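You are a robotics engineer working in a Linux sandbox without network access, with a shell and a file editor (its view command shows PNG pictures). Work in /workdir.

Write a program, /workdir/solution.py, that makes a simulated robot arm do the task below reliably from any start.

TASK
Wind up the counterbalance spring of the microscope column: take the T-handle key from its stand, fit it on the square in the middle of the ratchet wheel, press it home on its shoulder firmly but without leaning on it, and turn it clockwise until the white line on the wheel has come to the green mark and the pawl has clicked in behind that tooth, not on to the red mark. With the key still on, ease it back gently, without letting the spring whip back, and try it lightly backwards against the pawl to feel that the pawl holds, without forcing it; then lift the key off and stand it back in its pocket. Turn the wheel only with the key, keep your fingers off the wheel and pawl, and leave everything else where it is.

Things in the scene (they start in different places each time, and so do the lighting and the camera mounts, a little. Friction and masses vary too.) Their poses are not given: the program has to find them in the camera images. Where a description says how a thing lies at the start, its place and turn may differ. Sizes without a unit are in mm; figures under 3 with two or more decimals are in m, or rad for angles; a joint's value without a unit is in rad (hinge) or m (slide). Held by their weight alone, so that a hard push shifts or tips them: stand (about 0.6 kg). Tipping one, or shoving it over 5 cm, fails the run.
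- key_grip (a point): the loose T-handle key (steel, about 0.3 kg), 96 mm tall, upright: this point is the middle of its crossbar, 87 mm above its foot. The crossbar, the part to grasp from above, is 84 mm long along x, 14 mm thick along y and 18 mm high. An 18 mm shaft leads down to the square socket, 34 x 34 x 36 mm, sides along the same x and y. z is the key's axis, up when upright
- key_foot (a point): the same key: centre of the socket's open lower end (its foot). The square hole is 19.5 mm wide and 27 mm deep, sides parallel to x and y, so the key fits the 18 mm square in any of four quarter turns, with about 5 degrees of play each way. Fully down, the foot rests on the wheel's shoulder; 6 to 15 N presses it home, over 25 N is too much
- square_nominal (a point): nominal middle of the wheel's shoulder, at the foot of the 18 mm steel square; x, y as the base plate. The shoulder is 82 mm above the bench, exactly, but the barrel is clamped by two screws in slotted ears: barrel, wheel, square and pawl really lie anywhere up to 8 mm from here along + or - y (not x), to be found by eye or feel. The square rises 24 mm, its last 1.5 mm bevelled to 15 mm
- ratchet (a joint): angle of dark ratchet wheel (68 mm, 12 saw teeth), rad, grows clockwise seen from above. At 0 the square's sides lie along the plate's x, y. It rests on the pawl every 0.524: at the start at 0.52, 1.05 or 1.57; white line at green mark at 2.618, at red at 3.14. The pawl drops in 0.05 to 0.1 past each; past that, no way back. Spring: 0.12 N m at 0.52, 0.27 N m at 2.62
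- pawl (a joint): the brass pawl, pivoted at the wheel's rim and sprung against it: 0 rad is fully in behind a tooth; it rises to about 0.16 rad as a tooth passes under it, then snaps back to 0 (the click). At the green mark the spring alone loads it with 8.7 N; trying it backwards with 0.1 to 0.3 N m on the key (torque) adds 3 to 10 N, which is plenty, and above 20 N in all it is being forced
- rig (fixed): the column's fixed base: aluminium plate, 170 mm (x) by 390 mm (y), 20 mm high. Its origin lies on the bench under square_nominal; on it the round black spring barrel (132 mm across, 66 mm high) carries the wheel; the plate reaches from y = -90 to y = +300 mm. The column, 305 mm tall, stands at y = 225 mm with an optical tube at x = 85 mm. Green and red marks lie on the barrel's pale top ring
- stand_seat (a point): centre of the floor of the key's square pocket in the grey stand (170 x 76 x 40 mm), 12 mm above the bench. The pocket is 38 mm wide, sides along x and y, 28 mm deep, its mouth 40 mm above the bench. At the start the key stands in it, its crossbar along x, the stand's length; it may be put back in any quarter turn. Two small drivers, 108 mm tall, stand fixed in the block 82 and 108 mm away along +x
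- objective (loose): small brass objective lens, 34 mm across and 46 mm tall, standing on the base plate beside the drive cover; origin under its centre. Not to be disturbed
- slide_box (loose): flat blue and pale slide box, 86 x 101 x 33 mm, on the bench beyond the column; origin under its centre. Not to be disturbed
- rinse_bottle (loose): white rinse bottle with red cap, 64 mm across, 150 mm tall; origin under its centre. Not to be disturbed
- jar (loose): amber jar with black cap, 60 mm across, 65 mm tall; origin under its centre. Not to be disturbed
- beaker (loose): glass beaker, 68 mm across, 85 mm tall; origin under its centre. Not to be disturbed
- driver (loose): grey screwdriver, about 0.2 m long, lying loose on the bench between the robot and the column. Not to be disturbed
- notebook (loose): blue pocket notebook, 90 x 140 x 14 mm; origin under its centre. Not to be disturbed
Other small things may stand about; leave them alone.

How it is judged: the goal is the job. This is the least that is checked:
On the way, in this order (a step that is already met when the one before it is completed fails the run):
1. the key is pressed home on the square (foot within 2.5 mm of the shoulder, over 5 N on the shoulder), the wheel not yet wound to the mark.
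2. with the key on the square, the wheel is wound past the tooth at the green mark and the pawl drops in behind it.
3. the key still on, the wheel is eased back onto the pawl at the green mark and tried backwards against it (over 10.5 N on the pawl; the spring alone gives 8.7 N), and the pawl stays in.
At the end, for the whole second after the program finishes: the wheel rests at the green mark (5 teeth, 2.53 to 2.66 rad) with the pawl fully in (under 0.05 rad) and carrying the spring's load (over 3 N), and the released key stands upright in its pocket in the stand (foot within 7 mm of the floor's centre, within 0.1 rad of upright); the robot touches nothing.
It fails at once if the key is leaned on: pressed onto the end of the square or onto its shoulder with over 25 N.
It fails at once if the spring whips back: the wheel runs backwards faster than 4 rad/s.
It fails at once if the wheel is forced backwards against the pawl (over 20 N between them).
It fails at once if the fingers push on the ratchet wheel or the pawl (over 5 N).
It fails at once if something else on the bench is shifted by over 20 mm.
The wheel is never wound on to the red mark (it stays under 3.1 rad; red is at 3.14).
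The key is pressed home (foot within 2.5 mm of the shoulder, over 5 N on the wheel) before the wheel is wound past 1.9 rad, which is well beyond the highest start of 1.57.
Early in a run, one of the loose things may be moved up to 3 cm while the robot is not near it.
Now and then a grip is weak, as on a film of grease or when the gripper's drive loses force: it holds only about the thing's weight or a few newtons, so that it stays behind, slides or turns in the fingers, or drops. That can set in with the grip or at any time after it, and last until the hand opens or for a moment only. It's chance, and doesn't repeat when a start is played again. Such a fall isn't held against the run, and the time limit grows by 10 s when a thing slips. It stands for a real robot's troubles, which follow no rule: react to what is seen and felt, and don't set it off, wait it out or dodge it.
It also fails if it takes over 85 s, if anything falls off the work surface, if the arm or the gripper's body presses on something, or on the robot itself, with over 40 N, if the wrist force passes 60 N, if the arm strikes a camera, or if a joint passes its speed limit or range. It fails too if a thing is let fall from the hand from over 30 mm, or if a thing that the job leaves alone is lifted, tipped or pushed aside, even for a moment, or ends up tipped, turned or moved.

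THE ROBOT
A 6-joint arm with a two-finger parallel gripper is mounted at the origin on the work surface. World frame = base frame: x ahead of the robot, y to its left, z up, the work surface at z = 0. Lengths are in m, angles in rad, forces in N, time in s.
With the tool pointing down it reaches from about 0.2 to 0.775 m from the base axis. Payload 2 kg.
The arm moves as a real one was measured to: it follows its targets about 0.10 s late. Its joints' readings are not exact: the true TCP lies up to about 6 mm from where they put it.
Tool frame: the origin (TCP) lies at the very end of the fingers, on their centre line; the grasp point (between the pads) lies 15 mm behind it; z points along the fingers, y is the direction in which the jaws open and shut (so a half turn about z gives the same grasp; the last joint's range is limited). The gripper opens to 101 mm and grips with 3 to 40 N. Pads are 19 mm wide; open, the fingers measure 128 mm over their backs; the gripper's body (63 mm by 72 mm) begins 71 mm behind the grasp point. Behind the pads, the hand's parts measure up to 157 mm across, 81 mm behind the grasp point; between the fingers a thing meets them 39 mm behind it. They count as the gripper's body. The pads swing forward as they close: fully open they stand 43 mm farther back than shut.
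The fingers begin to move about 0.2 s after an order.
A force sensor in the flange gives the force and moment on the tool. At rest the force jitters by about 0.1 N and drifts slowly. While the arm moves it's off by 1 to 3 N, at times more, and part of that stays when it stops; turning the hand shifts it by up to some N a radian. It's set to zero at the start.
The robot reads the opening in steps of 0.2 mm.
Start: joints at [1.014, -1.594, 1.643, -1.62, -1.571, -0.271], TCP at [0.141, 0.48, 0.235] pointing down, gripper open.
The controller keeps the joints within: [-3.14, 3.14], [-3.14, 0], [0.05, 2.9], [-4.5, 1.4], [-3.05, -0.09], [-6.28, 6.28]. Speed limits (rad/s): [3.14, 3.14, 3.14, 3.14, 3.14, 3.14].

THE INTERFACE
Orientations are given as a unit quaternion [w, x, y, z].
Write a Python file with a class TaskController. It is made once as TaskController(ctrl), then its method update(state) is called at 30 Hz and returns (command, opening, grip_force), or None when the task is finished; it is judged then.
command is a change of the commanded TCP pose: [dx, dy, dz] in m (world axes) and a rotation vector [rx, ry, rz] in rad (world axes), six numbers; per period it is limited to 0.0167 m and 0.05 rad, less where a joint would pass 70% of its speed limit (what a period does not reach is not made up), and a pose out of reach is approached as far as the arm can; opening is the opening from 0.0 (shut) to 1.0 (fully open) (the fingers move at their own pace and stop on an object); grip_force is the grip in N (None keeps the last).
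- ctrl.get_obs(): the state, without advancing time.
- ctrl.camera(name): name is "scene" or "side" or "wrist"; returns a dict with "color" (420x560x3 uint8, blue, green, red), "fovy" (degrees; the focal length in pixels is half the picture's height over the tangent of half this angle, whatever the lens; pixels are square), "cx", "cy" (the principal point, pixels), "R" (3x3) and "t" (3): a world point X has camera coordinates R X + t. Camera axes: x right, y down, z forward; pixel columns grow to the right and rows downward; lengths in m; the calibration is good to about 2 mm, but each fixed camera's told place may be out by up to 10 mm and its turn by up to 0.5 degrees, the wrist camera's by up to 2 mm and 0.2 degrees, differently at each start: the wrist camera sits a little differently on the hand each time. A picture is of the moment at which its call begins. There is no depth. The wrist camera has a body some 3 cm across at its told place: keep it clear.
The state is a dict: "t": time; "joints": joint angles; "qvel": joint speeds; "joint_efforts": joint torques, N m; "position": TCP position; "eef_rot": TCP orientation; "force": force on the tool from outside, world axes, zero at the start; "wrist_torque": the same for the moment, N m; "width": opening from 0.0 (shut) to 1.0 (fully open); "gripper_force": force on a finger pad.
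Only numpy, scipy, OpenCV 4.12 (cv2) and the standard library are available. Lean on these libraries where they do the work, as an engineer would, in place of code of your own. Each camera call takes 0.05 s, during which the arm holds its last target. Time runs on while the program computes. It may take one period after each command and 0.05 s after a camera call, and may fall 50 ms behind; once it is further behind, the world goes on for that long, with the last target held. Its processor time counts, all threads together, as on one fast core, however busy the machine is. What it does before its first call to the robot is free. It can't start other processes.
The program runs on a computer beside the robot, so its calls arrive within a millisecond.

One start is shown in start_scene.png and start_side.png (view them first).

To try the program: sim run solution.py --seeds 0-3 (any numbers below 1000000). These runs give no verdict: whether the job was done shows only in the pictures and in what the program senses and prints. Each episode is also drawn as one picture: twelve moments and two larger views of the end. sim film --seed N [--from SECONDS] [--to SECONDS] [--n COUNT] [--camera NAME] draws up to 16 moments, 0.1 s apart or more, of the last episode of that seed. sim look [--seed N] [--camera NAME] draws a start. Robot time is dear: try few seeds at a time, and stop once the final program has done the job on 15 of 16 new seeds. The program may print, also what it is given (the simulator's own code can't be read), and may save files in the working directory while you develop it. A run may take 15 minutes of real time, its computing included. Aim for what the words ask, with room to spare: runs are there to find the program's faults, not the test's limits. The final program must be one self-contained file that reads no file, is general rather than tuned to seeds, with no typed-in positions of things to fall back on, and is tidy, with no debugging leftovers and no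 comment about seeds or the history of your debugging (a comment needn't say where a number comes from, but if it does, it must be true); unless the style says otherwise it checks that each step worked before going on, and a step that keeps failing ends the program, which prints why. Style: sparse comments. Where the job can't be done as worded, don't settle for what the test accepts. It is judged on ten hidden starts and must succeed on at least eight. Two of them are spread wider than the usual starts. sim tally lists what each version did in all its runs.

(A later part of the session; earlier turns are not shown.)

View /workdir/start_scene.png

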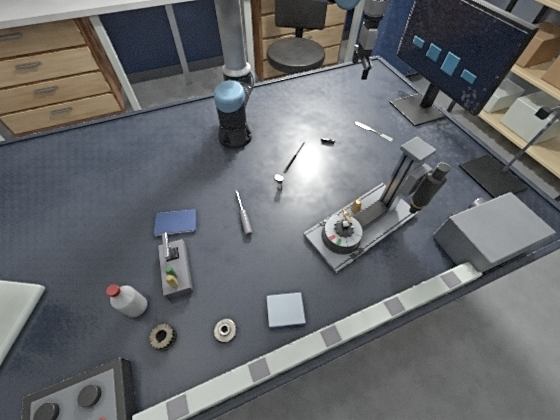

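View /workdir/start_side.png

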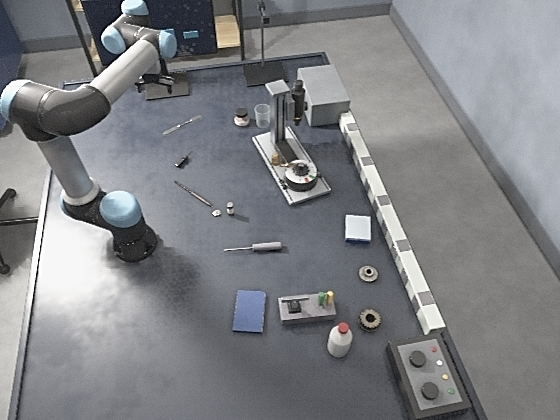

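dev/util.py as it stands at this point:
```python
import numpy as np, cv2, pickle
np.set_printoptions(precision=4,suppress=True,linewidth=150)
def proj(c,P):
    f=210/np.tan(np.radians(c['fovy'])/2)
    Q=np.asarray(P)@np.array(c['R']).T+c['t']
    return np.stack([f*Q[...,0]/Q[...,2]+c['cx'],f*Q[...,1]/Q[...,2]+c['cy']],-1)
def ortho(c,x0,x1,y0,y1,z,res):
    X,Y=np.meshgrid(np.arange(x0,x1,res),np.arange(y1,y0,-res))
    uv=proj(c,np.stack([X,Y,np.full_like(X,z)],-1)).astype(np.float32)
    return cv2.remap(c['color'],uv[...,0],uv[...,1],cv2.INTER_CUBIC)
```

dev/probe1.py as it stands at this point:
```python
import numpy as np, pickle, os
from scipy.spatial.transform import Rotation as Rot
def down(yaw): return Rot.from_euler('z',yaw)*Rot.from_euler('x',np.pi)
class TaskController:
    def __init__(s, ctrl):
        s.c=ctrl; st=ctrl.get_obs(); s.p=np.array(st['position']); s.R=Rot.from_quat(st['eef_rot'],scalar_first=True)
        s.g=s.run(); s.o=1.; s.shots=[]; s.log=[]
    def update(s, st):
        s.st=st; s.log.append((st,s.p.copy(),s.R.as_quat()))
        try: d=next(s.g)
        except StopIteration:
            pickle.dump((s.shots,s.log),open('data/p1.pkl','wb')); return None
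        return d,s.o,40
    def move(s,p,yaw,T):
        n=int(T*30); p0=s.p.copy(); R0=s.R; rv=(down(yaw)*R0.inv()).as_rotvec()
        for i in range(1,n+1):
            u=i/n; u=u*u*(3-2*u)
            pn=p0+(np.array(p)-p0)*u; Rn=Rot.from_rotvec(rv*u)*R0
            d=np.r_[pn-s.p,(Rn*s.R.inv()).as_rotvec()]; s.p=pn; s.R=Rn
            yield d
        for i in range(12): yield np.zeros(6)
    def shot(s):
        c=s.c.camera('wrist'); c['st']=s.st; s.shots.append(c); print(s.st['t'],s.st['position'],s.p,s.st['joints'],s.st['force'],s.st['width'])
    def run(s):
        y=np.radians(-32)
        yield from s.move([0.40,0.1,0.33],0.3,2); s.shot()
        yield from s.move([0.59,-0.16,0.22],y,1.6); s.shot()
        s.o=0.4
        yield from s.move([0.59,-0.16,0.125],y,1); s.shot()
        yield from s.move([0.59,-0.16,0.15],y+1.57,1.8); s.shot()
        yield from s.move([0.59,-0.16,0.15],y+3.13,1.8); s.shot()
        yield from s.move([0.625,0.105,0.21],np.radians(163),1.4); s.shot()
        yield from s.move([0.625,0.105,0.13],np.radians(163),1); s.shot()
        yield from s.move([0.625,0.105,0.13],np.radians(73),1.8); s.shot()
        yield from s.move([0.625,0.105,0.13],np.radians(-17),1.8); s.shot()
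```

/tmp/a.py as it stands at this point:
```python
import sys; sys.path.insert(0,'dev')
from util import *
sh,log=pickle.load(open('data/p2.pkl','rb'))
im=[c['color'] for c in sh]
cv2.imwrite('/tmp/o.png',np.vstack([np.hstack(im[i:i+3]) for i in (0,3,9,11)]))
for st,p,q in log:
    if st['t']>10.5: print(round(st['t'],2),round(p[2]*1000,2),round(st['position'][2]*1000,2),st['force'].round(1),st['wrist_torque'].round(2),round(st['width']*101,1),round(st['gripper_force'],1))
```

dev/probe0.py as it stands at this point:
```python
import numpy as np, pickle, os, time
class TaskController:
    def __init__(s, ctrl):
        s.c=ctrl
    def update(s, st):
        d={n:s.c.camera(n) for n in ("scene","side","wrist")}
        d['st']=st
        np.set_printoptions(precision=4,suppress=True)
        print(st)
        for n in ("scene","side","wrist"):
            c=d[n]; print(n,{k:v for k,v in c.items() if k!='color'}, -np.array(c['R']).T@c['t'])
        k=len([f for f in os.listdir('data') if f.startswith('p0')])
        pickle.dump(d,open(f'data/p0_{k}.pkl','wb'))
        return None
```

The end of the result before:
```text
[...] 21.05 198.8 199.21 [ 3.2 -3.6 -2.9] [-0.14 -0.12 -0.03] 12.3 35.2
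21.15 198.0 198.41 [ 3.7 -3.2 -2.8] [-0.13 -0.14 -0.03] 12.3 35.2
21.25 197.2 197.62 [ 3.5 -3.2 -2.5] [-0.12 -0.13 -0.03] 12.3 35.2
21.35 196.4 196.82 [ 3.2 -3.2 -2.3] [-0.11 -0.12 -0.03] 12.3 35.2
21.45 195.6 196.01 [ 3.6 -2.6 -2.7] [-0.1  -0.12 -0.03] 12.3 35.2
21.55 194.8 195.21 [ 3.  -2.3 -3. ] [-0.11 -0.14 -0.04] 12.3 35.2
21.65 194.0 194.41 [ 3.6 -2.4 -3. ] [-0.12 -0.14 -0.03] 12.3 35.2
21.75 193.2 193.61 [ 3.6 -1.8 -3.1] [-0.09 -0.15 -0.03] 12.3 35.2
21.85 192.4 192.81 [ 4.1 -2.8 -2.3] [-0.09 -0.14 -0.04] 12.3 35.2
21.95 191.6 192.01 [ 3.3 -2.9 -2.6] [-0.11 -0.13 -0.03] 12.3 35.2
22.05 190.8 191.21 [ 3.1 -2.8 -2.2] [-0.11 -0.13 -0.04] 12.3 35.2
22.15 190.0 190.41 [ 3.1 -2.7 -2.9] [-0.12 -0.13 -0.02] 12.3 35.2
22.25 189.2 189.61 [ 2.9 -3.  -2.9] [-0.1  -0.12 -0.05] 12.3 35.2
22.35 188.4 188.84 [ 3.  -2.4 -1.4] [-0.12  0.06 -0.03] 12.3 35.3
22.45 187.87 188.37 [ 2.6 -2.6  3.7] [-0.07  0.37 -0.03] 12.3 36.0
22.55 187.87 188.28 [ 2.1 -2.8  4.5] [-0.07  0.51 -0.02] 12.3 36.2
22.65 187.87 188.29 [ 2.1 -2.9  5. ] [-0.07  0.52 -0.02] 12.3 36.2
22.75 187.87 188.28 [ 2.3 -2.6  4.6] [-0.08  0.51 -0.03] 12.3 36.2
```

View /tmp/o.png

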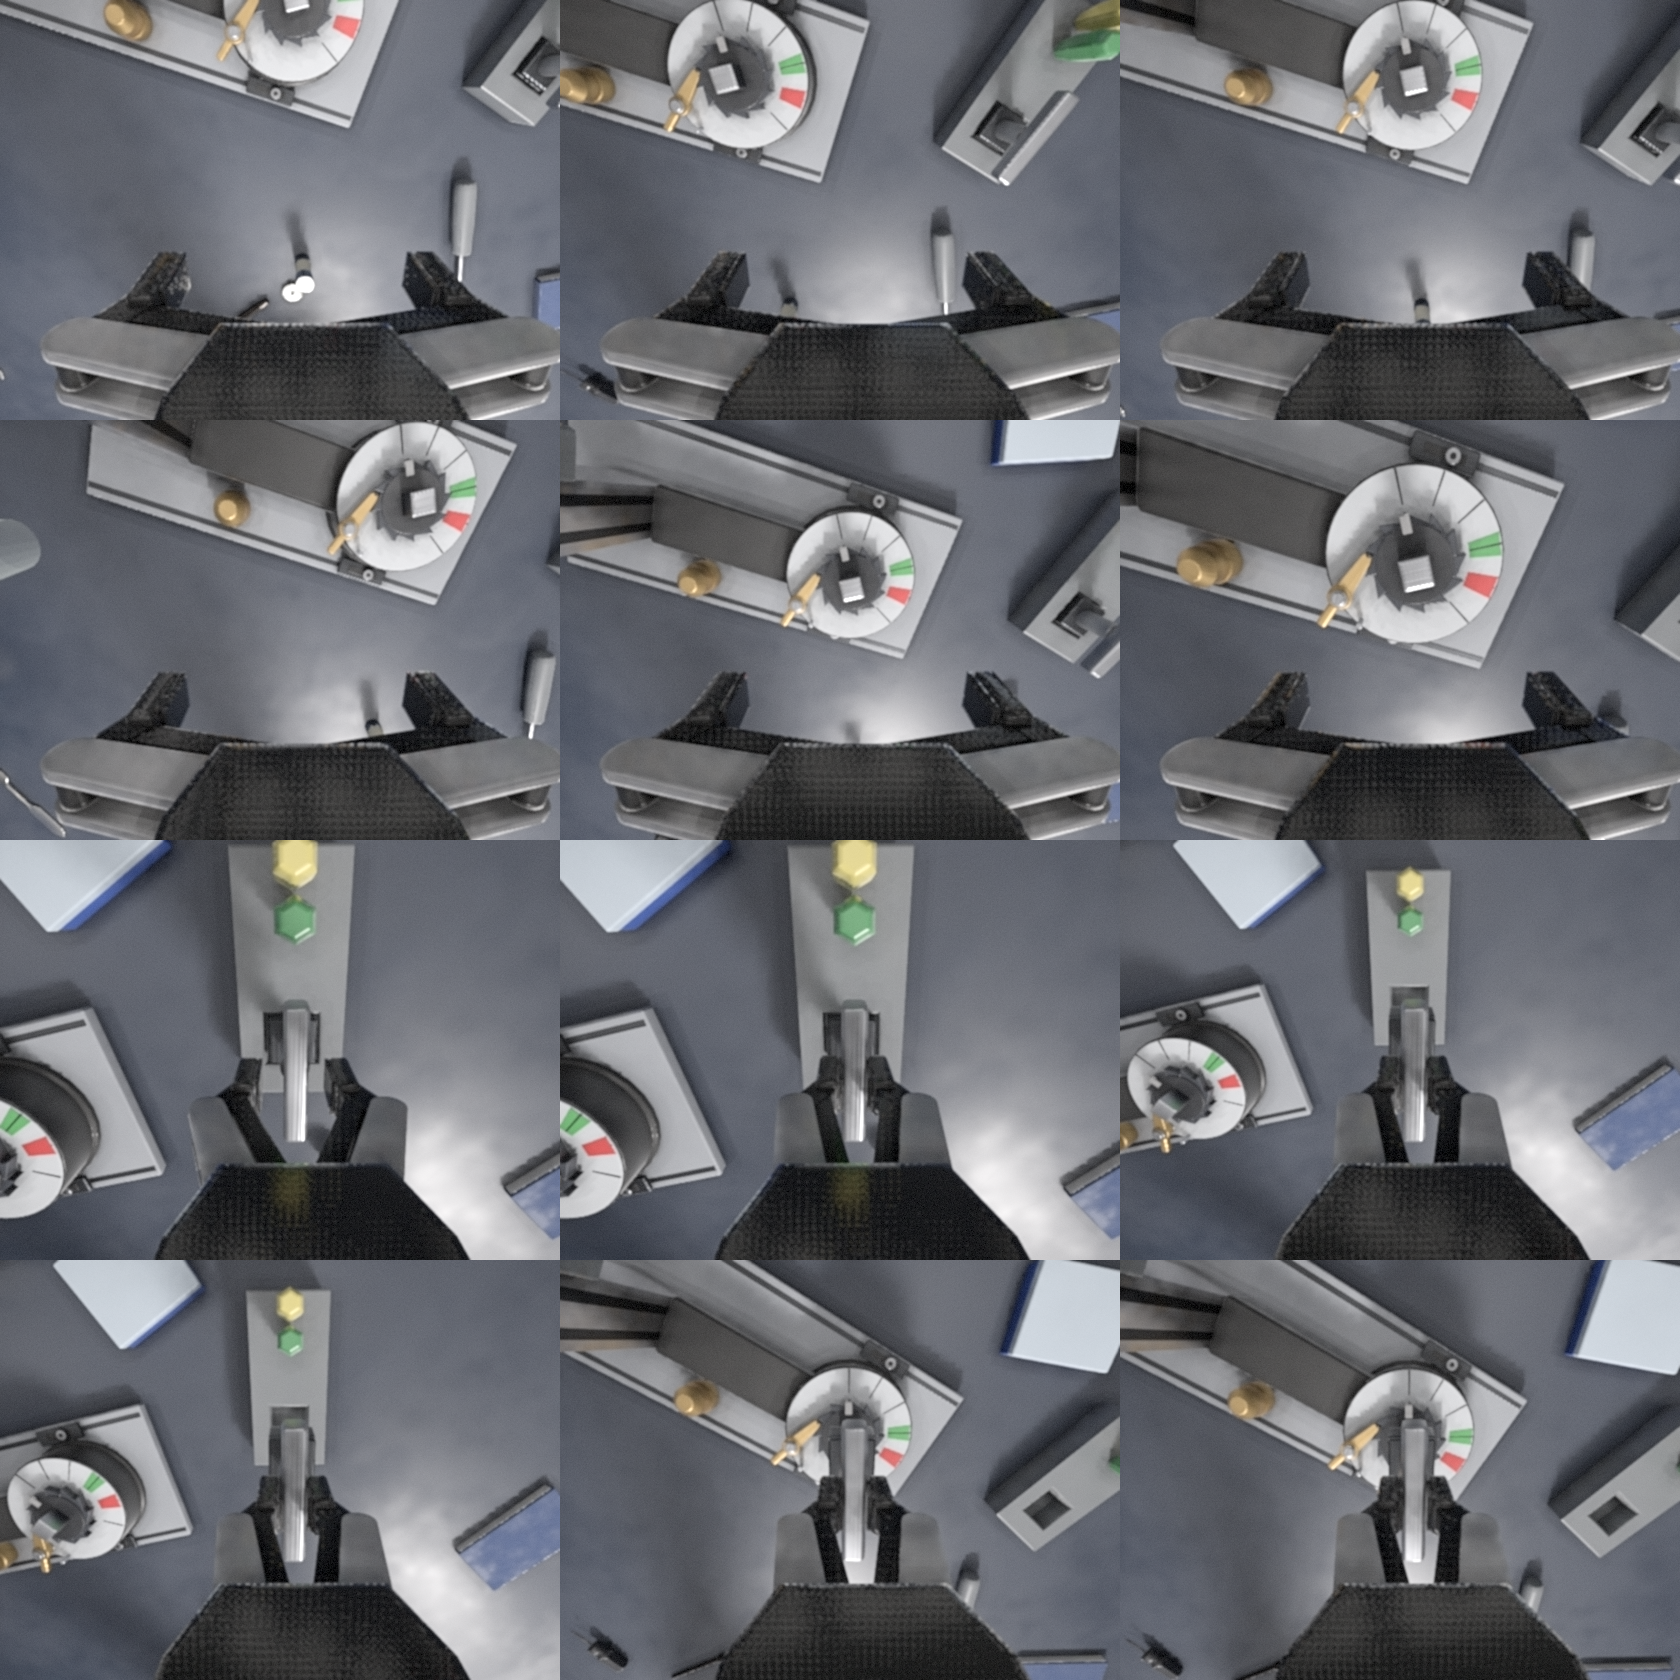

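```bash
cd /workdir; cat > /tmp/a.py <<'E'
import sys; sys.path.insert(0,'dev')
from util import *
from scipy.optimize import least_squares
from scipy.ndimage import gaussian_filter1d
from scipy.spatial.transform import Rotation as Rot
s1,log=pickle.load(open('data/p1.pkl','rb'))
s2,log=pickle.load(open('data/p2.pkl','rb'))
def edges(c,P,N,z,reach,sign):
    s=np.arange(-reach,reach+1e-9,0.0001)
    Q=P[:,None]+N[:,None]*s[:,None]
    uv=proj(c,np.dstack([Q,np.full(Q.shape[:2],z)])).astype(np.float32)
    g=cv2.remap(c['color'].astype(np.float32).mean(2),uv[...,0],uv[...,1],cv2.INTER_CUBIC)
    d=gaussian_filter1d(g,5,axis=1,order=1)*sign*2
    k=d.argmax(1); return P+N*s[k][:,None],d.max(1)
V=[]
for c in [s1[i] for i in (5,6,7,8)]+[s2[i] for i in (1,2,3,4,5)]:
    p=np.r_[.644,.088,0.062]
    a=np.linspace(0,2*np.pi,180,endpoint=False);N=np.c_[np.cos(a),np.sin(a)]
    for reach in (.008,.004,.002):
        E,w=edges(c,p[:2]+p[2]*N,N,0.066,reach,-1)
        ok=w>4
        r=least_squares(lambda p:np.linalg.norm(E[ok]-p[:2],axis=1)-p[2],p,loss='cauchy',f_scale=.0003);p=r.x
    print(p*1000,ok.sum(),np.median(abs(r.fun))*1000, -c['R'].T@c['t'])
    E=E[ok][abs(r.fun)<.0006]
    V.append((c,proj(c,np.c_[E,np.full(len(E),.066)])))
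def res(q,usek):
    out=[]
    for c,uv in V:
        f=210/np.tan(np.radians(c['fovy'])/2)
        n=(uv-[c['cx'],c['cy']])/f; n=n*(1+usek*q[4]*(n**2).sum(1))[:,None]
        d=np.c_[n,np.ones(len(n))]@Rot.from_rotvec(q[7:10]).as_matrix()@c['R']
        Rt=Rot.from_quat(c['st']['eef_rot'],scalar_first=True).as_matrix()
        o=-c['R'].T@c['t']+Rt@[q[5],q[6],0]
        P=o+d*((q[2]-o[2])/d[:,2])[:,None]
        out.append(np.linalg.norm(P[:,:2]-q[:2],axis=1)-q[3]-q[10]*(o[2]-q[2])/f)
    return np.r_[np.concatenate(out),q[7:10]*.1]
for k in (0,1):
    r=least_squares(res,[.644,.088,.066,.062,0,0,0,0,0,0,0],args=(k,),x_scale='jac');print(r.x*1000,np.std(r.fun)*1000)
z=.112
cv2.imwrite('/tmp/o.png',np.hstack([cv2.resize(s2[i]['color'][140:320,250:340],None,fx=4,fy=4,interpolation=cv2.INTER_CUBIC) for i in (8,9,10,11,12)]))
cv2.imwrite('/tmp/o2.png',np.hstack([ortho(c,.54,.66,-.21,-.11,z,.00025) for c in (s1[1],s1[2],s1[3],s1[4])]))
E
python3 /tmp/a.py
```

View /tmp/o.png

View /tmp/o2.png

```text
[645.9212  86.9557  62.0292] 140 0.20992259852201794 [0.5457 0.1227 0.384 ]
[646.5531  86.9915  62.4354] 122 0.21011793195149092 [0.5457 0.1227 0.304 ]
[642.3327  85.5865  62.1085] 123 0.18604886261019277 [0.6427 0.1843 0.304 ]
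[640.8719  89.661   62.1051] 138 0.10081951353885232 [0.7043 0.0873 0.304 ]
[644.069   89.8717  61.9202] 160 0.17515413870604 [ 0.641  -0.0037  0.374 ]
[642.7286  88.3002  61.7198] 151 0.17529190585870158 [0.641  0.0963 0.374 ]
[641.2629  86.3977  61.6305] 151 0.10720282083462318 [0.641  0.1963 0.374 ]
[641.1316  89.4256  61.8347] 131 0.1942733763282134 [0.711  0.0963 0.374 ]
[641.5284  88.6233  62.1056] 154 0.10938824195809785 [0.681  0.0963 0.294 ]
[  643.5014    88.9175    71.7892    60.2952 16982.33       0.346     -0.954     -1.7193    -6.5093    12.9953   401.6477] 0.277286522665484
[643.5001  88.9168  72.0373  60.1567   2.3711   0.394   -0.9255  -1.2828  -6.4155  12.963  547.2383] 0.27571408927835567
```

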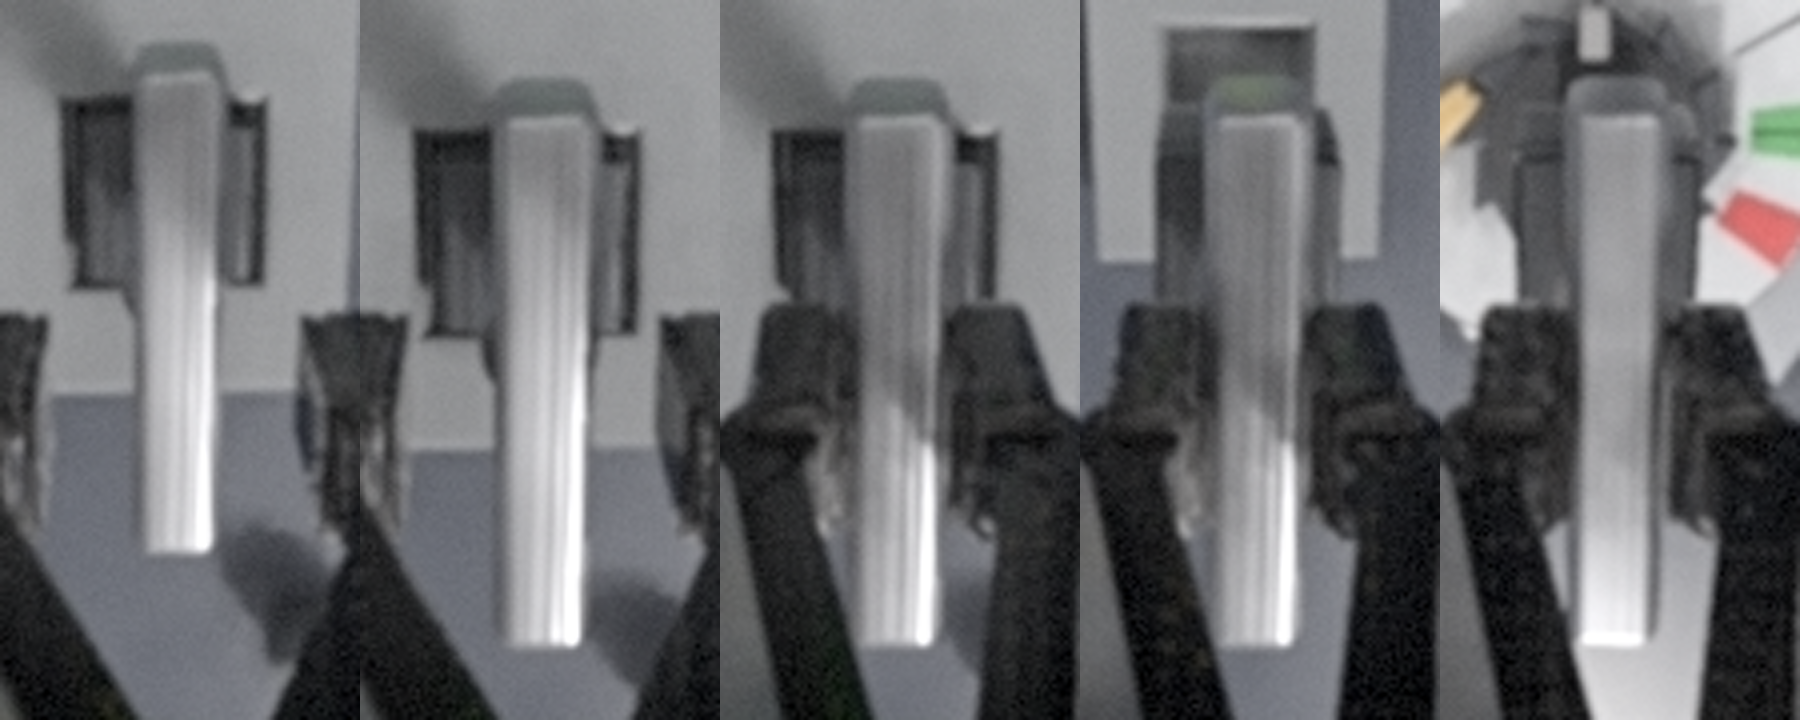

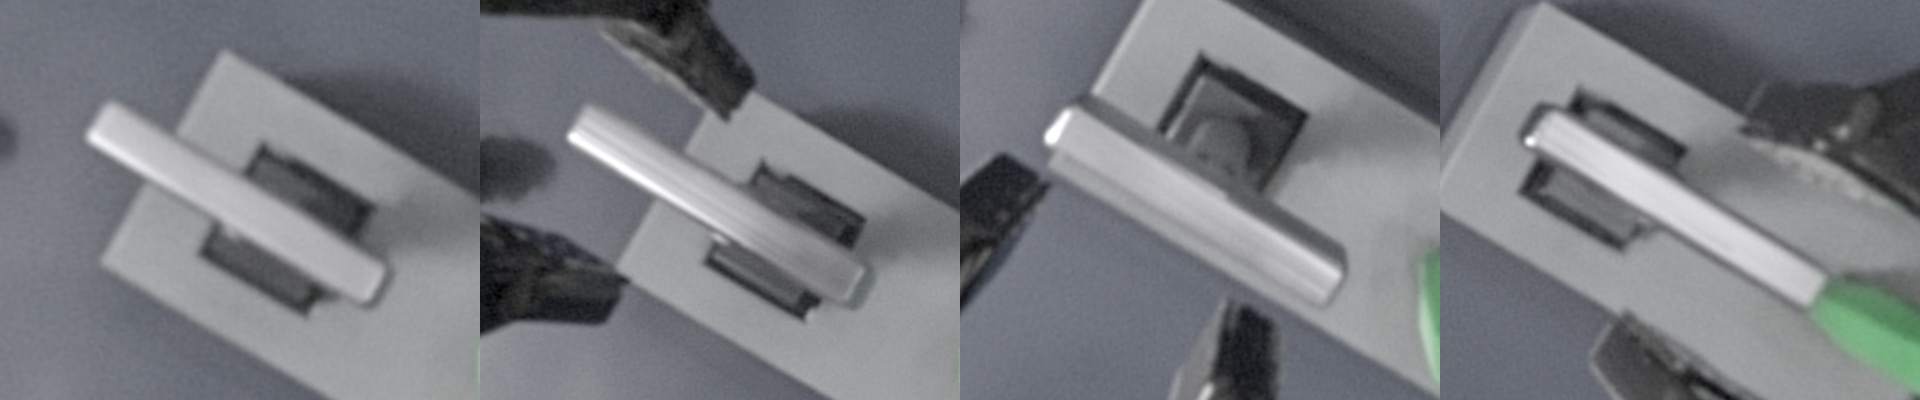

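```bash
cd /workdir; cat > solution.py <<'E'
"""Wind the microscope column's counterbalance spring with the T-handle key."""
from collections import deque
from dataclasses import dataclass

import cv2
import numpy as np
from scipy.ndimage import gaussian_filter1d
from scipy.optimize import least_squares
from scipy.spatial.transform import Rotation

DT = 1 / 30
UP = np.array([0.0, 0.0, 1.0])

RING_Z, RING_RADIUS, MARK_RADIUS = 0.066, 0.0607, 0.048
SHOULDER_Z, SQUARE_TOP_Z = 0.082, 0.106
TOOTH, GREEN_TOOTH = np.pi / 6, 5
PLAY = 0.085
SEAT_Z, STAND_Z, DRIVER_Z = 0.012, 0.040, 0.108
STAND_BOX = (-0.045, 0.125, -0.038, 0.038)
GREEN_DRIVER_X, PAIR_SPACING = 0.082, 0.026
KEY_HEIGHT = 0.096

GRIP_DEPTH = 0.0165
GRIP_FORCE = 40.0
AJAR = 0.4
VIEW_HEIGHT = 0.09
CARRY_Z = 0.120
FLANGE_TO_FOOT = 0.30
PRESS_FORCE = 10.5
WIND_TO = 2.84
TRY_TORQUE = 0.17

HUES = {"green": (65, 22, 45), "red": (0, 9, 70), "yellow": (27, 7, 65)}


class Failure(Exception):
    pass


def heading(angle):
    return np.stack([np.cos(angle), np.sin(angle)], -1)


def bearing(v):
    return np.arctan2(v[..., 1], v[..., 0])


def turned(points, angle):
    c, s = np.cos(angle), np.sin(angle)
    return np.asarray(points) @ np.array([[c, s], [-s, c]])


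def nearest(angle, reference, period=2 * np.pi):
    return angle + period * np.round((reference - angle) / period)


class View:
    """A picture, measured on horizontal planes of known height."""

    def __init__(self, shot, shift=0.0):
        self.color = shot["color"]
        self.gray = self.color.astype(np.float32).mean(2)
        self.R = np.asarray(shot["R"])
        self.origin = -self.R.T @ shot["t"] + shift
        self.focal = self.gray.shape[0] / 2 / np.tan(np.radians(shot["fovy"]) / 2)
        self.principal = np.array([shot["cx"], shot["cy"]])

    def project(self, xy, z):
        points = np.concatenate([xy, np.full(xy.shape[:-1] + (1,), z)], -1)
        q = (points - self.origin) @ self.R.T
        return q[..., :2] / q[..., 2:] * self.focal + self.principal

    def on_plane(self, pixel, z):
        ray = np.append((pixel - self.principal) / self.focal, 1) @ self.R
        return (self.origin + ray * (z - self.origin[2]) / ray[2])[:2]

    def sample(self, xy, z):
        uv = self.project(xy, z).astype(np.float32)
        return cv2.remap(self.gray, uv[..., 0], uv[..., 1], cv2.INTER_CUBIC,
                         borderMode=cv2.BORDER_REPLICATE)

    def blobs(self, colour, z):
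        hue, spread, saturation = HUES[colour]
        h, s, v = cv2.split(cv2.cvtColor(self.color, cv2.COLOR_BGR2HSV).astype(np.int16))
        mask = (abs((h - hue + 90) % 180 - 90) <= spread) & (s > saturation) & (v > 60)
        mask = mask.astype(np.uint8)
        _, _, stats, centres = cv2.connectedComponentsWithStats(mask)
        return [(self.on_plane(c, z), area)
                for c, area in zip(centres[1:], stats[1:, cv2.CC_STAT_AREA]) if area >= 5]

    def pairs(self, colour, z):
        """Green blobs with a neighbour of the given colour, the largest first."""
        others = self.blobs(colour, z)
        found = [(min(m, n), np.array([green, other]))
                 for green, m in self.blobs("green", z) for other, n in others
                 if abs(np.linalg.norm(green - other) - PAIR_SPACING) < 0.012]
        return [pair for _, pair in sorted(found, key=lambda f: -f[0])]

    def edges(self, points, normals, z, reach, falling=False):
        """The strongest edge along each normal, and its strength."""
        steps = np.arange(-reach, reach, 0.0001)
        profiles = self.sample(points[:, None] + normals[:, None] * steps[:, None], z)
        slope = -10 * gaussian_filter1d(profiles, 5, axis=1, order=1, mode="nearest")
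        slope = slope if falling else abs(slope)
        return points + normals * steps[slope.argmax(1), None], slope.max(1)


def rough_places(views, colour, z):
    """Colour pairs on the bench; those both fixed cameras agree on come first."""
    first, second = ([p for p in v.pairs(colour, z) if 0.2 < np.linalg.norm(p[0]) < 0.9]
                     for v in views)
    agreed = [(a + b) / 2 for a in first for b in second if abs(a - b).max() < 0.035]
    return agreed + first + second


def wheel_from_marks(marks):
    green, red = marks
    yaw = bearing(green - red) - TOOTH / 2
    return marks.mean(0) - MARK_RADIUS * np.cos(TOOTH / 2) * heading(yaw - np.pi / 2 + TOOTH / 2), yaw


def stand_from_drivers(drivers):
    green, yellow = drivers
    yaw = bearing(yellow - green)
    return green - GREEN_DRIVER_X * heading(yaw), yaw


def fit_ring(view, near):
    """Centre, apparent radius and plate yaw from the pale ring and its marks."""
    normals = heading(np.linspace(0, 2 * np.pi, 180, endpoint=False))
    for marks in view.pairs("red", RING_Z):
        circle = np.append(wheel_from_marks(marks)[0], RING_RADIUS)
        if np.linalg.norm(circle[:2] - near) > 0.06:
            continue
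        for reach in (0.008, 0.004, 0.002):
            found, strength = view.edges(circle[:2] + circle[2] * normals, normals, RING_Z, reach, True)
            found = found[strength >= np.percentile(strength, 20)]
            fit = least_squares(lambda c: np.linalg.norm(found - c[:2], axis=1) - c[2],
                                circle, loss="cauchy", f_scale=0.0003)
            circle = fit.x
        if np.mean(abs(fit.fun) < 0.0006) > 0.6 and abs(circle[2] / RING_RADIUS - 1) < 0.06:
            return circle[:2], circle[2], bearing(marks.mean(0) - circle[:2]) + np.pi / 2 - TOOTH / 2
    return None


def white_line(views, centre, yaw):
    """The wheel's angle, from the white line on it."""
    angles = np.arange(0, 2 * np.pi, 0.01)
    spokes = heading(yaw + np.pi / 2 - angles)[:, None] * np.linspace(0.021, 0.026, 6)[:, None]
    light = np.min([v.sample(centre + spokes, SHOULDER_Z).mean(1) for v in views], 0)
    light = gaussian_filter1d(light, 8, mode="wrap")
    return angles[light.argmax()] if light.max() > 1.25 * np.median(light) else None


def outline(box, spacing):
    x0, x1, y0, y1 = box
    points, normals = [], []
    for x, sign in ((x0, -1), (x1, 1)):
        for y in np.arange(y0 + 0.003, y1 - 0.002, spacing):
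            points.append((x, y))
            normals.append((sign, 0))
    for y, sign in ((y0, -1), (y1, 1)):
        for x in np.arange(x0 + 0.003, x1 - 0.002, spacing):
            points.append((x, y))
            normals.append((0, sign))
    return np.array(points), np.array(normals, float)


def fit_stand(view, near):
    """Pocket centre, yaw and apparent scale from the outline of the stand's top."""
    points, normals = outline(STAND_BOX, 0.002)
    for drivers in view.pairs("yellow", DRIVER_Z - 0.01):
        centre, yaw = stand_from_drivers(drivers)
        if np.linalg.norm(centre - near) > 0.08:
            continue
        pose = np.array([*centre, yaw, 1.0])
        for reach in (0.008, 0.004, 0.002):
            found, _ = view.edges(pose[:2] + turned(points * pose[3], pose[2]),
                                  turned(normals, pose[2]), STAND_Z, reach)
            fit = least_squares(lambda p: ((turned(found - p[:2], -p[2]) - points * p[3]) * normals).sum(1),
                                pose, loss="cauchy", f_scale=reach / 6)
            pose = fit.x
        if np.mean(abs(fit.fun) < 0.0007) > 0.55 and abs(pose[3] - 1) < 0.04:
            return pose[:2], pose[2], pose[3]
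    return None


@dataclass
class Place:
    xy: np.ndarray
    yaw: float


class TaskController:
    def __init__(self, ctrl):
        self.ctrl = ctrl
        self.state = ctrl.get_obs()
        self.position = np.array(self.state["position"], float)
        self.rotation = Rotation.from_quat(self.state["eef_rot"], scalar_first=True)
        self.yaw = float(bearing(self.rotation.as_matrix()[:, 0]))
        self.opening = 1.0
        self.readings = deque(maxlen=10)
        self.zero = np.zeros(6)
        self.camera_shift = np.zeros(2)
        self.height_error = 0.0
        self.steps = self.job()

    def update(self, state):
        self.state = state
        self.readings.append(np.r_[state["force"], state["wrist_torque"]])
        before = self.position.copy()
        try:
            next(self.steps)
        except StopIteration:
            return None
        except Failure as failure:
            self.say(f"giving up: {failure}")
            return None
        rotation = Rotation.from_euler("xz", [np.pi, self.yaw])
        command = np.r_[self.position - before, (rotation * self.rotation.inv()).as_rotvec()]
        self.rotation = rotation
        return command, self.opening, GRIP_FORCE

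    def say(self, text):
        print(f"{self.state['t']:5.1f} s  {text}")

    # Motion and touch

    def wait(self, seconds):
        for _ in range(round(seconds / DT)):
            yield

    def move(self, xy=None, z=None, yaw=None, speed=0.35):
        goal = np.r_[self.position[:2] if xy is None else xy, self.position[2] if z is None else z]
        travel = goal - self.position
        turn = 0.0 if yaw is None else yaw - self.yaw
        cruise = max(np.linalg.norm(travel) / speed, abs(turn) / 1.4, DT)
        ramp = np.hanning(round(min(0.45, 0.15 + cruise) / DT) + 2)[1:-1]
        shares = np.convolve(np.ones(int(np.ceil(cruise / DT))), ramp)
        for share in shares / shares.sum():
            self.position = self.position + share * travel
            self.yaw += share * turn
            yield

    def tare(self):
        yield from self.wait(0.4)
        self.zero = np.mean(list(self.readings)[-7:], 0)

    def load(self, samples=2):
        return np.mean(list(self.readings)[-samples:], 0) - self.zero

    def give_way(self):
        """Yield sideways; the moments tell the force on the foot with little noise."""
        moment = self.load()[3:5]
        force = np.array([-moment[1], moment[0]]) / FLANGE_TO_FOOT
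        force -= np.clip(force, -0.3, 0.3)
        self.position[:2] += np.clip(0.0008 * force, -0.004, 0.004) * DT

    def press(self, force, lowest, speed=0.008, hold=0.3):
        """Sink until the force is borne and the hand is at rest; False if it never is."""
        heights = deque(maxlen=round(hold / DT))
        for _ in range(round(8 / DT)):
            if self.position[2] < lowest:
                return False
            felt = self.load()[2]
            rate = speed if felt < 1.8 else min(speed, 0.0004 * (force - felt))
            self.position[2] -= rate * DT
            self.give_way()
            if felt > 0.8 * force:
                heights.append(self.position[2])
            else:
                heights.clear()
            if len(heights) == heights.maxlen and heights[0] - heights[-1] < 0.00015:
                return True
            yield
        return False

    def rise(self, height, speed=0.025):
        while self.position[2] < height:
            self.position[2] += speed * DT
            self.give_way()
            yield

    # Looking

    def look(self):
        yield from self.wait(0.27)
        shift = np.append(turned(self.camera_shift, self.yaw), -self.height_error)
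        return View(self.ctrl.camera("wrist"), shift)

    def find_wheel(self, candidates):
        """Two looks half a turn apart give the wheel's axis and the camera's own errors."""
        for marks in candidates[:3]:
            near, yaw = wheel_from_marks(marks)
            yield from self.move(near, RING_Z + VIEW_HEIGHT, nearest(yaw + np.pi, np.pi))
            first = yield from self.look()
            a = fit_ring(first, near)
            if a is None:
                continue
            yield from self.move(a[0], yaw=self.yaw - np.pi)
            second = yield from self.look()
            b = fit_ring(second, a[0])
            if b is None:
                continue
            scale = 2 * RING_RADIUS / (a[1] + b[1])
            centres = [v.origin[:2] + (f[0] - v.origin[:2]) * scale for v, f in ((first, a), (second, b))]
            centre = np.mean(centres, 0)
            self.height_error = (second.origin[2] - RING_Z) * (1 - scale)
            self.camera_shift = turned(centre - centres[1], -self.yaw)
            for view, seen in zip((first, second), centres):
                view.origin += np.append(centre - seen, -self.height_error)
            self.wheel = Place(centre, bearing(heading(a[2]) + heading(b[2])))
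            angle = white_line((first, second), centre, self.wheel.yaw)
            if angle is not None and 1 <= round(angle / TOOTH) <= 3:
                self.tooth = round(angle / TOOTH)
                self.say(f"wheel at {centre.round(4)} {self.wheel.yaw:.3f}, angle {angle:.3f} dz {self.height_error:.4f} {self.camera_shift} {a[1]} {b[1]}")
                return
        raise Failure("cannot find the ratchet wheel")

    def find_stand(self, candidates):
        for drivers in candidates[:3]:
            xy, yaw = stand_from_drivers(drivers)
            height = CARRY_Z + KEY_HEIGHT
            for _ in range(2):
                yield from self.move(xy, height, nearest(yaw, 0.0))
                fit = fit_stand((yield from self.look()), xy)
                if fit is None:
                    break
                xy, yaw, _ = fit
                self.say(f"{fit}")
                height = STAND_Z + VIEW_HEIGHT + self.height_error
            else:
                self.stand = Place(xy, nearest(yaw, 0.0))
                return
        raise Failure("cannot find the stand")

    # The job

    def take_key(self):
        top = SEAT_Z + KEY_HEIGHT + self.height_error
        self.opening = 0.0
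        yield from self.move(self.stand.xy, top + 0.008, self.stand.yaw)
        while self.state["width"] > 0.02:
            yield
        yield from self.tare()
        while self.load()[2] < 2.5:
            if self.position[2] < top - 0.008:
                raise Failure("no key")
            self.position[2] -= 0.008 * DT
            yield
        top = self.state["position"][2]
        self.say(f"top {top}")
        self.hang = top - GRIP_DEPTH - SEAT_Z
        yield from self.move(z=top + 0.002)
        self.opening = AJAR
        yield from self.wait(0.3)
        yield from self.move(z=top - GRIP_DEPTH)
        yield from self.tare()
        self.opening = 0.0
        yield from self.wait(0.7)
        yield from self.look()
        yield from self.rise(self.position[2] + 0.01)
        yield from self.move(z=self.hang + CARRY_Z)

    def fit_key(self):
        yaw = nearest(self.wheel.yaw - self.tooth * TOOTH, self.yaw, np.pi / 2)
        yield from self.move(self.wheel.xy, yaw=yaw)
        yield from self.move(z=self.hang + SQUARE_TOP_Z + 0.004)
        yield from self.look()
        yield from self.tare()
        yield from self.press(8, self.hang + SHOULDER_Z - 0.005)
        self.say(f"foot {self.position[2] - self.hang} {self.position[:2] - self.wheel.xy}")
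        if self.position[2] - self.hang > SHOULDER_Z + 0.005:
            raise Failure("missed")
        yield from self.press(PRESS_FORCE, self.hang + SHOULDER_Z - 0.005, hold=0.5)
        self.say(f"pressed {self.load(5)}")
        yield from self.rise(self.position[2] + 0.0012, 0.004)

    def wind(self):
        self.yaw0 = self.yaw + self.tooth * TOOTH
        for _ in self.move(yaw=self.yaw):
            yield
        goal = self.yaw0 - WIND_TO - PLAY
        rate = 0
        while self.yaw > goal:
            rate = min(rate + 0.8 * DT, 0.6, 0.05 + 2 * (self.yaw - goal))
            self.yaw -= rate * DT
            self.give_way()
            yield
        self.say(f"wound {self.load(5)} {self.position[:2] - self.wheel.xy}")
        yield from self.look()
        rest = self.yaw0 - GREEN_TOOTH * TOOTH
        while self.yaw < rest:
            self.yaw += 0.25 * DT
            self.give_way()
            yield
        yield from self.wait(0.4)
        self.zero[5] += self.load(7)[5]
        while -self.load()[5] < TRY_TORQUE - 0.04 and self.yaw < rest + 0.2:
            self.yaw += 0.05 * DT
            self.give_way()
            yield
        yield from self.wait(0.5)
        self.say(f"tried {self.load(5)} {self.yaw - rest}")
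        yield from self.move(yaw=rest)

    def put_back(self):
        yield from self.rise(self.hang + SQUARE_TOP_Z + 0.003)
        yield from self.move(z=self.hang + CARRY_Z)
        yield from self.move(self.stand.xy, yaw=nearest(self.stand.yaw, self.yaw, np.pi))
        yield from self.move(z=self.hang + STAND_Z + 0.005)
        yield from self.look()
        yield from self.tare()
        yield from self.press(4.5, self.hang + SEAT_Z - 0.005, 0.012)
        self.say(f"foot {self.position[2] - self.hang} {self.position[:2] - self.stand.xy}")
        self.opening = AJAR
        yield from self.wait(0.6)
        yield from self.move(z=STAND_Z + VIEW_HEIGHT + self.height_error)
        yield from self.look()

    def job(self):
        views = [View(self.ctrl.camera(name)) for name in ("scene", "side")]
        wheels = rough_places(views, "red", RING_Z)
        stands = rough_places(views, "yellow", DRIVER_Z - 0.02)
        yield from self.find_wheel(wheels)
        yield from self.find_stand(stands)
        yield from self.take_key()
        yield from self.fit_key()
        yield from self.wind()
        yield from self.put_back()
E
cat > dev/mk.py <<'E'
import sys
src=open('solution.py').read()
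src+='''
import pickle, os, time
_Base=TaskController
class _Rec:
    def __init__(s,c,o): s.c=c; s.o=o
    def get_obs(s): return s.c.get_obs()
    def camera(s,n):
        d=s.c.camera(n); s.o.shots.append(dict(d,name=n,st=s.o.state,yaw=s.o.yaw,shift=np.append(turned(s.o.camera_shift,s.o.yaw),-s.o.height_error))); return d
class TaskController(_Base):
    def __init__(s,c):
        s.shots=[]; s.log=[]; super().__init__(_Rec(c,s))
        s.tag='data/r%d.pkl'%(time.time_ns()//1000%10**10); print(s.tag); s.n=0
    def dump(s): pickle.dump((s.shots,s.log),open(s.tag,'wb'))
    def update(s,st):
        try: r=super().update(st)
        except BaseException: s.dump(); raise
        s.log.append((st,s.position.copy(),s.yaw,s.zero.copy(),s.opening))
        if r is None or len(s.log)%60==0: s.dump()
        return r
'''
if len(sys.argv)>1: src+=open(sys.argv[1]).read()
open('dev/run.py','w').write(src)
E
cat > /tmp/a.py <<'E'
import sys; sys.path[:0]=['dev','.']
from util import *
from solution import *
for k in (0,1):
    d=pickle.load(open(f'data/p0_{k}.pkl','rb'))
    v=[View(d[n]) for n in('scene','side')]
    print([wheel_from_marks(m) for m in rough_places(v,'red',RING_Z)])
    print([stand_from_drivers(m) for m in rough_places(v,'yellow',.088)])
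s1,log=pickle.load(open('data/p1.pkl','rb'))
for i in (5,6,7,8): print(fit_ring(View(s1[i]),np.array([.64,.09])))
for i in (1,2,3): print(fit_stand(View(s1[i],np.array([0,0,-.005])),np.array([.6,-.16])))
E
python3 /tmp/a.py
```

```text
[(array([0.632 , 0.0933]), np.float64(-0.28269072250678795))]
[(array([ 0.5945, -0.1552]), np.float64(-0.5937669799651821)), (array([ 0.5926, -0.1589]), np.float64(-0.510745224600935)), (array([ 0.5965, -0.1522]), np.float64(-0.6712428289595538))]
[(array([0.667 , 0.1098]), np.float64(0.27550964126988603))]
[(array([ 0.5948, -0.3114]), np.float64(0.34522936999691883)), (array([ 0.598 , -0.3032]), np.float64(0.33014145374898596)), (array([ 0.5916, -0.3198]), np.float64(0.36226429161729196))]
(array([0.6459, 0.0869]), np.float64(0.06203254607944679), np.float64(-0.31090739638378767))
None
None
(array([0.6409, 0.0896]), np.float64(0.06209767846515094), np.float64(-0.3105683050024511))
(array([ 0.5996, -0.1601]), np.float64(-0.5291572689612773), np.float64(1.0088379510704395))
(array([ 0.5978, -0.1592]), np.float64(-0.5302154555116654), np.float64(1.009000771836194))
(array([ 0.5991, -0.1615]), np.float64(-0.5309727105460075), np.float64(1.0094091216023273))
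```

```bash
cd /workdir; cat > /tmp/a.py <<'E'
import sys; sys.path[:0]=['dev','.']
from util import *
from solution import *
out=[]
for k,c in ((0,(.643,.088)),(1,(.667,.11))):
    d=pickle.load(open(f'data/p0_{k}.pkl','rb'))
    for n in('scene','side'):
        v=View(d[n]); u=v.project(np.array(c),.066).astype(int)
        out.append(cv2.resize(v.color[u[1]-30:u[1]+30,u[0]-30:u[0]+30],None,fx=7,fy=7,interpolation=0))
        for col in('green','red'): print(k,n,col,[b for b in v.blobs(col,.066) if np.linalg.norm(b[0]-c)<.1])
cv2.imwrite('/tmp/o.png',np.hstack(out))
E
python3 /tmp/a.py
```

View /tmp/o.png

```text
0 scene green [(array([0.6448, 0.0467]), np.int32(14))]
0 scene red [(array([0.6172, 0.0472]), np.int32(12))]
0 side green []
0 side red [(array([0.6201, 0.0489]), np.int32(6))]
1 scene green [(array([0.7015, 0.0764]), np.int32(15))]
1 scene red [(array([0.6799, 0.0636]), np.int32(16))]
1 side green []
1 side red [(array([0.6756, 0.055 ]), np.int32(6))]
```

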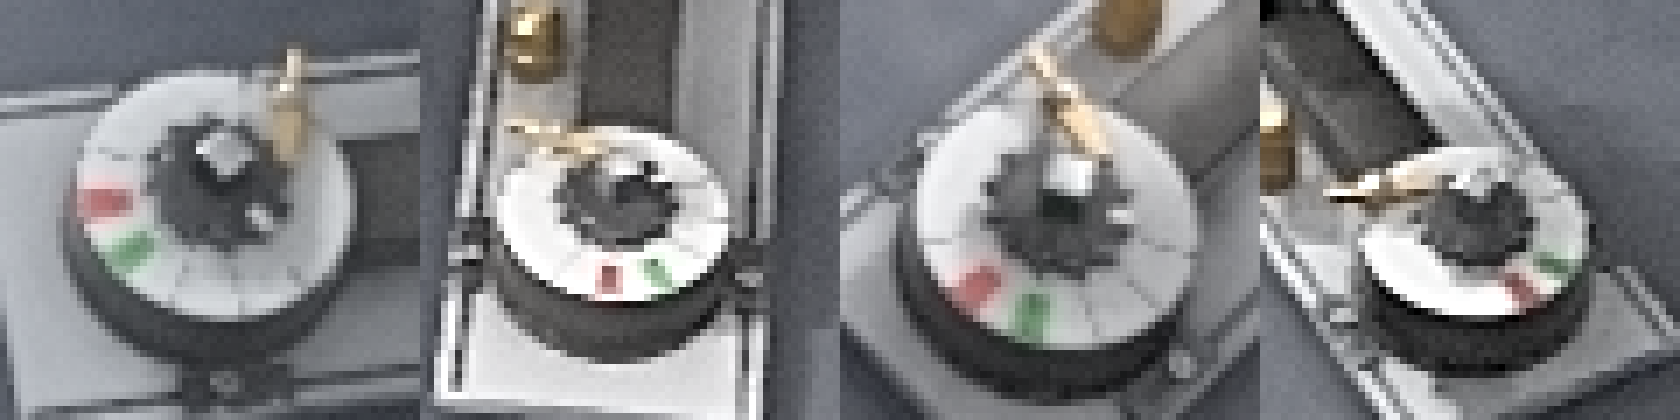

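```bash
cd /workdir; python3 - <<'E'
s=open('solution.py').read()
s=s.replace('HUES = {"green": (65, 22, 45), "red": (0, 9, 70), "yellow": (27, 7, 65)}','''# Lab hue range in degrees and least chroma
COLOURS = {"green": (122, 180, 9), "red": (0, 48, 12), "yellow": (87, 116, 18)}''')
a=s.index('        hue, spread, saturation');b=s.index('        _, _, stats')
s=s[:a]+'''        low, high, least = COLOURS[colour]
        lab = cv2.GaussianBlur(cv2.cvtColor(self.color, cv2.COLOR_BGR2Lab).astype(np.float32), (0, 0), 0.7)
        chroma, hue = cv2.cartToPolar(lab[..., 1] - 128, lab[..., 2] - 128, angleInDegrees=True)
        mask = ((hue >= low) & (hue <= high) & (chroma > least)).astype(np.uint8)
'''+s[b:]
s=s.replace('area >= 5','area >= 4')
open('solution.py','w').write(s)
E
python3 /tmp/a.py; cat > dev/show.py <<'E'
import sys; sys.path[:0]=['dev','.']
from util import *
sh,log=pickle.load(open(sys.argv[1],'rb'))
if len(sys.argv)>2:
    a,b,k=float(sys.argv[2]),float(sys.argv[3]),int(sys.argv[4])
    for st,p,yaw,z,o in [l for l in log if a<=l[0]['t']<=b][::k]:
        L=np.r_[st['force'],st['wrist_torque']]-z
        print('%.2f p %.2f %.2f %.2f (%.2f) yaw %.3f F %5.1f %5.1f %5.1f T %5.2f %5.2f %6.3f w %.1f g %.1f'%(st['t'],*(p*1000),st['position'][2]*1000,yaw,*L,st['width']*101,st['gripper_force']))
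else:
    im=[c['color'].copy() for c in sh][-12:]
    for i,c in zip(im,sh[-12:]): cv2.putText(i,'%.1f'%c['st']['t'],(5,20),0,.7,(0,255,255),2)
    im+=[im[0]*0]*(-len(im)%3)
    cv2.imwrite('/tmp/o.png',np.vstack([np.hstack(im[i:i+3]) for i in range(0,len(im),3)]))
E
python3 dev/mk.py; sim run dev/run.py --seeds 0-1
```

```text
0 scene green [(array([0.6441, 0.0456]), np.int32(35))]
0 scene red [(array([0.6171, 0.0459]), np.int32(30))]
0 side green [(array([0.6454, 0.0455]), np.int32(17))]
0 side red [(array([0.6196, 0.0465]), np.int32(12))]
1 scene green [(array([0.7024, 0.076 ]), np.int32(39))]
1 scene red [(array([0.6798, 0.0628]), np.int32(34))]
1 side green [(array([0.6969, 0.0672]), np.int32(13))]
1 side red [(array([0.6754, 0.0536]), np.int32(8))]
seed 0: ran (40.5 s, 0.08 s of it while the program computed)
  peaks (forces smoothed over 0.04 s; joint_speed as a share of its limit): {'wrist_N': 10.42, 'joint_speed': 0.53}
  printed:
    data/r7847347749.pkl
      5.7 s  wheel at [0.6435 0.0888] -0.312, angle 1.040 dz 0.0061 [ 0.0009881 -0.000815 ] 0.06223821457321336 0.06202976525317548
      7.2 s  (array([ 0.60029548, -0.16148926]), np.float64(-0.5298327105585875), np.float64(1.0061188157694583))
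      8.1 s  (array([ 0.60053083, -0.161534  ]), np.float64(-0.5294129749815567), np.float64(1.0042681388290065))
     10.9 s  top 0.11204373758109465
     20.1 s  foot 0.0819923292501247 [-4.21952733e-04  3.79704411e-05]
     20.7 s  pressed [-6.04903557e-01  3.46103763e-01  1.01417162e+01  1.03295357e-01
      1.56543736e-01 -9.23818199e-03]
     25.4 s  wound [-5.23398002 -6.3677091   1.2757554  -0.09257361  0.10162578  0.26481144] [-0.0004905  -0.00058729]
     30.7 s  tried [-2.13351753 -5.36877448  1.20956147  0.1509035  -0.13994185 -0.15441595] 0.14284890443598464
     37.9 s  foot 0.012094337505521621 [-0.00057458  0.00022066]
seed 1: ran (41.84 s, 0.09 s of it while the program computed)
  peaks (forces smoothed over 0.04 s; joint_speed as a share of its limit): {'wrist_N': 9.46, 'joint_speed': 0.6}
  printed:
    data/r7847350760.pkl
      5.8 s  wheel at [0.6648 0.1088] 0.249, angle 1.030 dz 0.0057 [ 0.00076746 -0.00243847] 0.0621065816508516 0.061989607051917466
      7.8 s  (array([ 0.59415145, -0.31153385]), np.float64(0.3571239714923011), np.float64(1.0067363681383872))
      8.6 s  (array([ 0.59457023, -0.31131179]), np.float64(0.3575891994251054), np.float64(1.0035861005179558))
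     11.4 s  top 0.11238200657942359
     21.1 s  foot 0.08166200622931617 [-5.14753708e-04  3.10594284e-06]
     21.8 s  pressed [-0.08710728  0.0673009  10.06344292  0.14444398  0.20306658 -0.01509692]
     26.6 s  wound [-3.44758111  3.03398884  1.05967266 -0.06292287  0.10079094  0.23453516] [-0.0003591  -0.00033425]
     31.7 s  tried [-2.86590323  2.49309623  0.91259613  0.18362649 -0.10437282 -0.13424066] 0.1345155711026511
     39.3 s  foot 0.012005386158654388 [-0.00045464  0.00041826]
seed 0 drawn, picture: /workdir/pics/film_6_0.png
seed 1 drawn, picture: /workdir/pics/film_6_1.png
2 run
```

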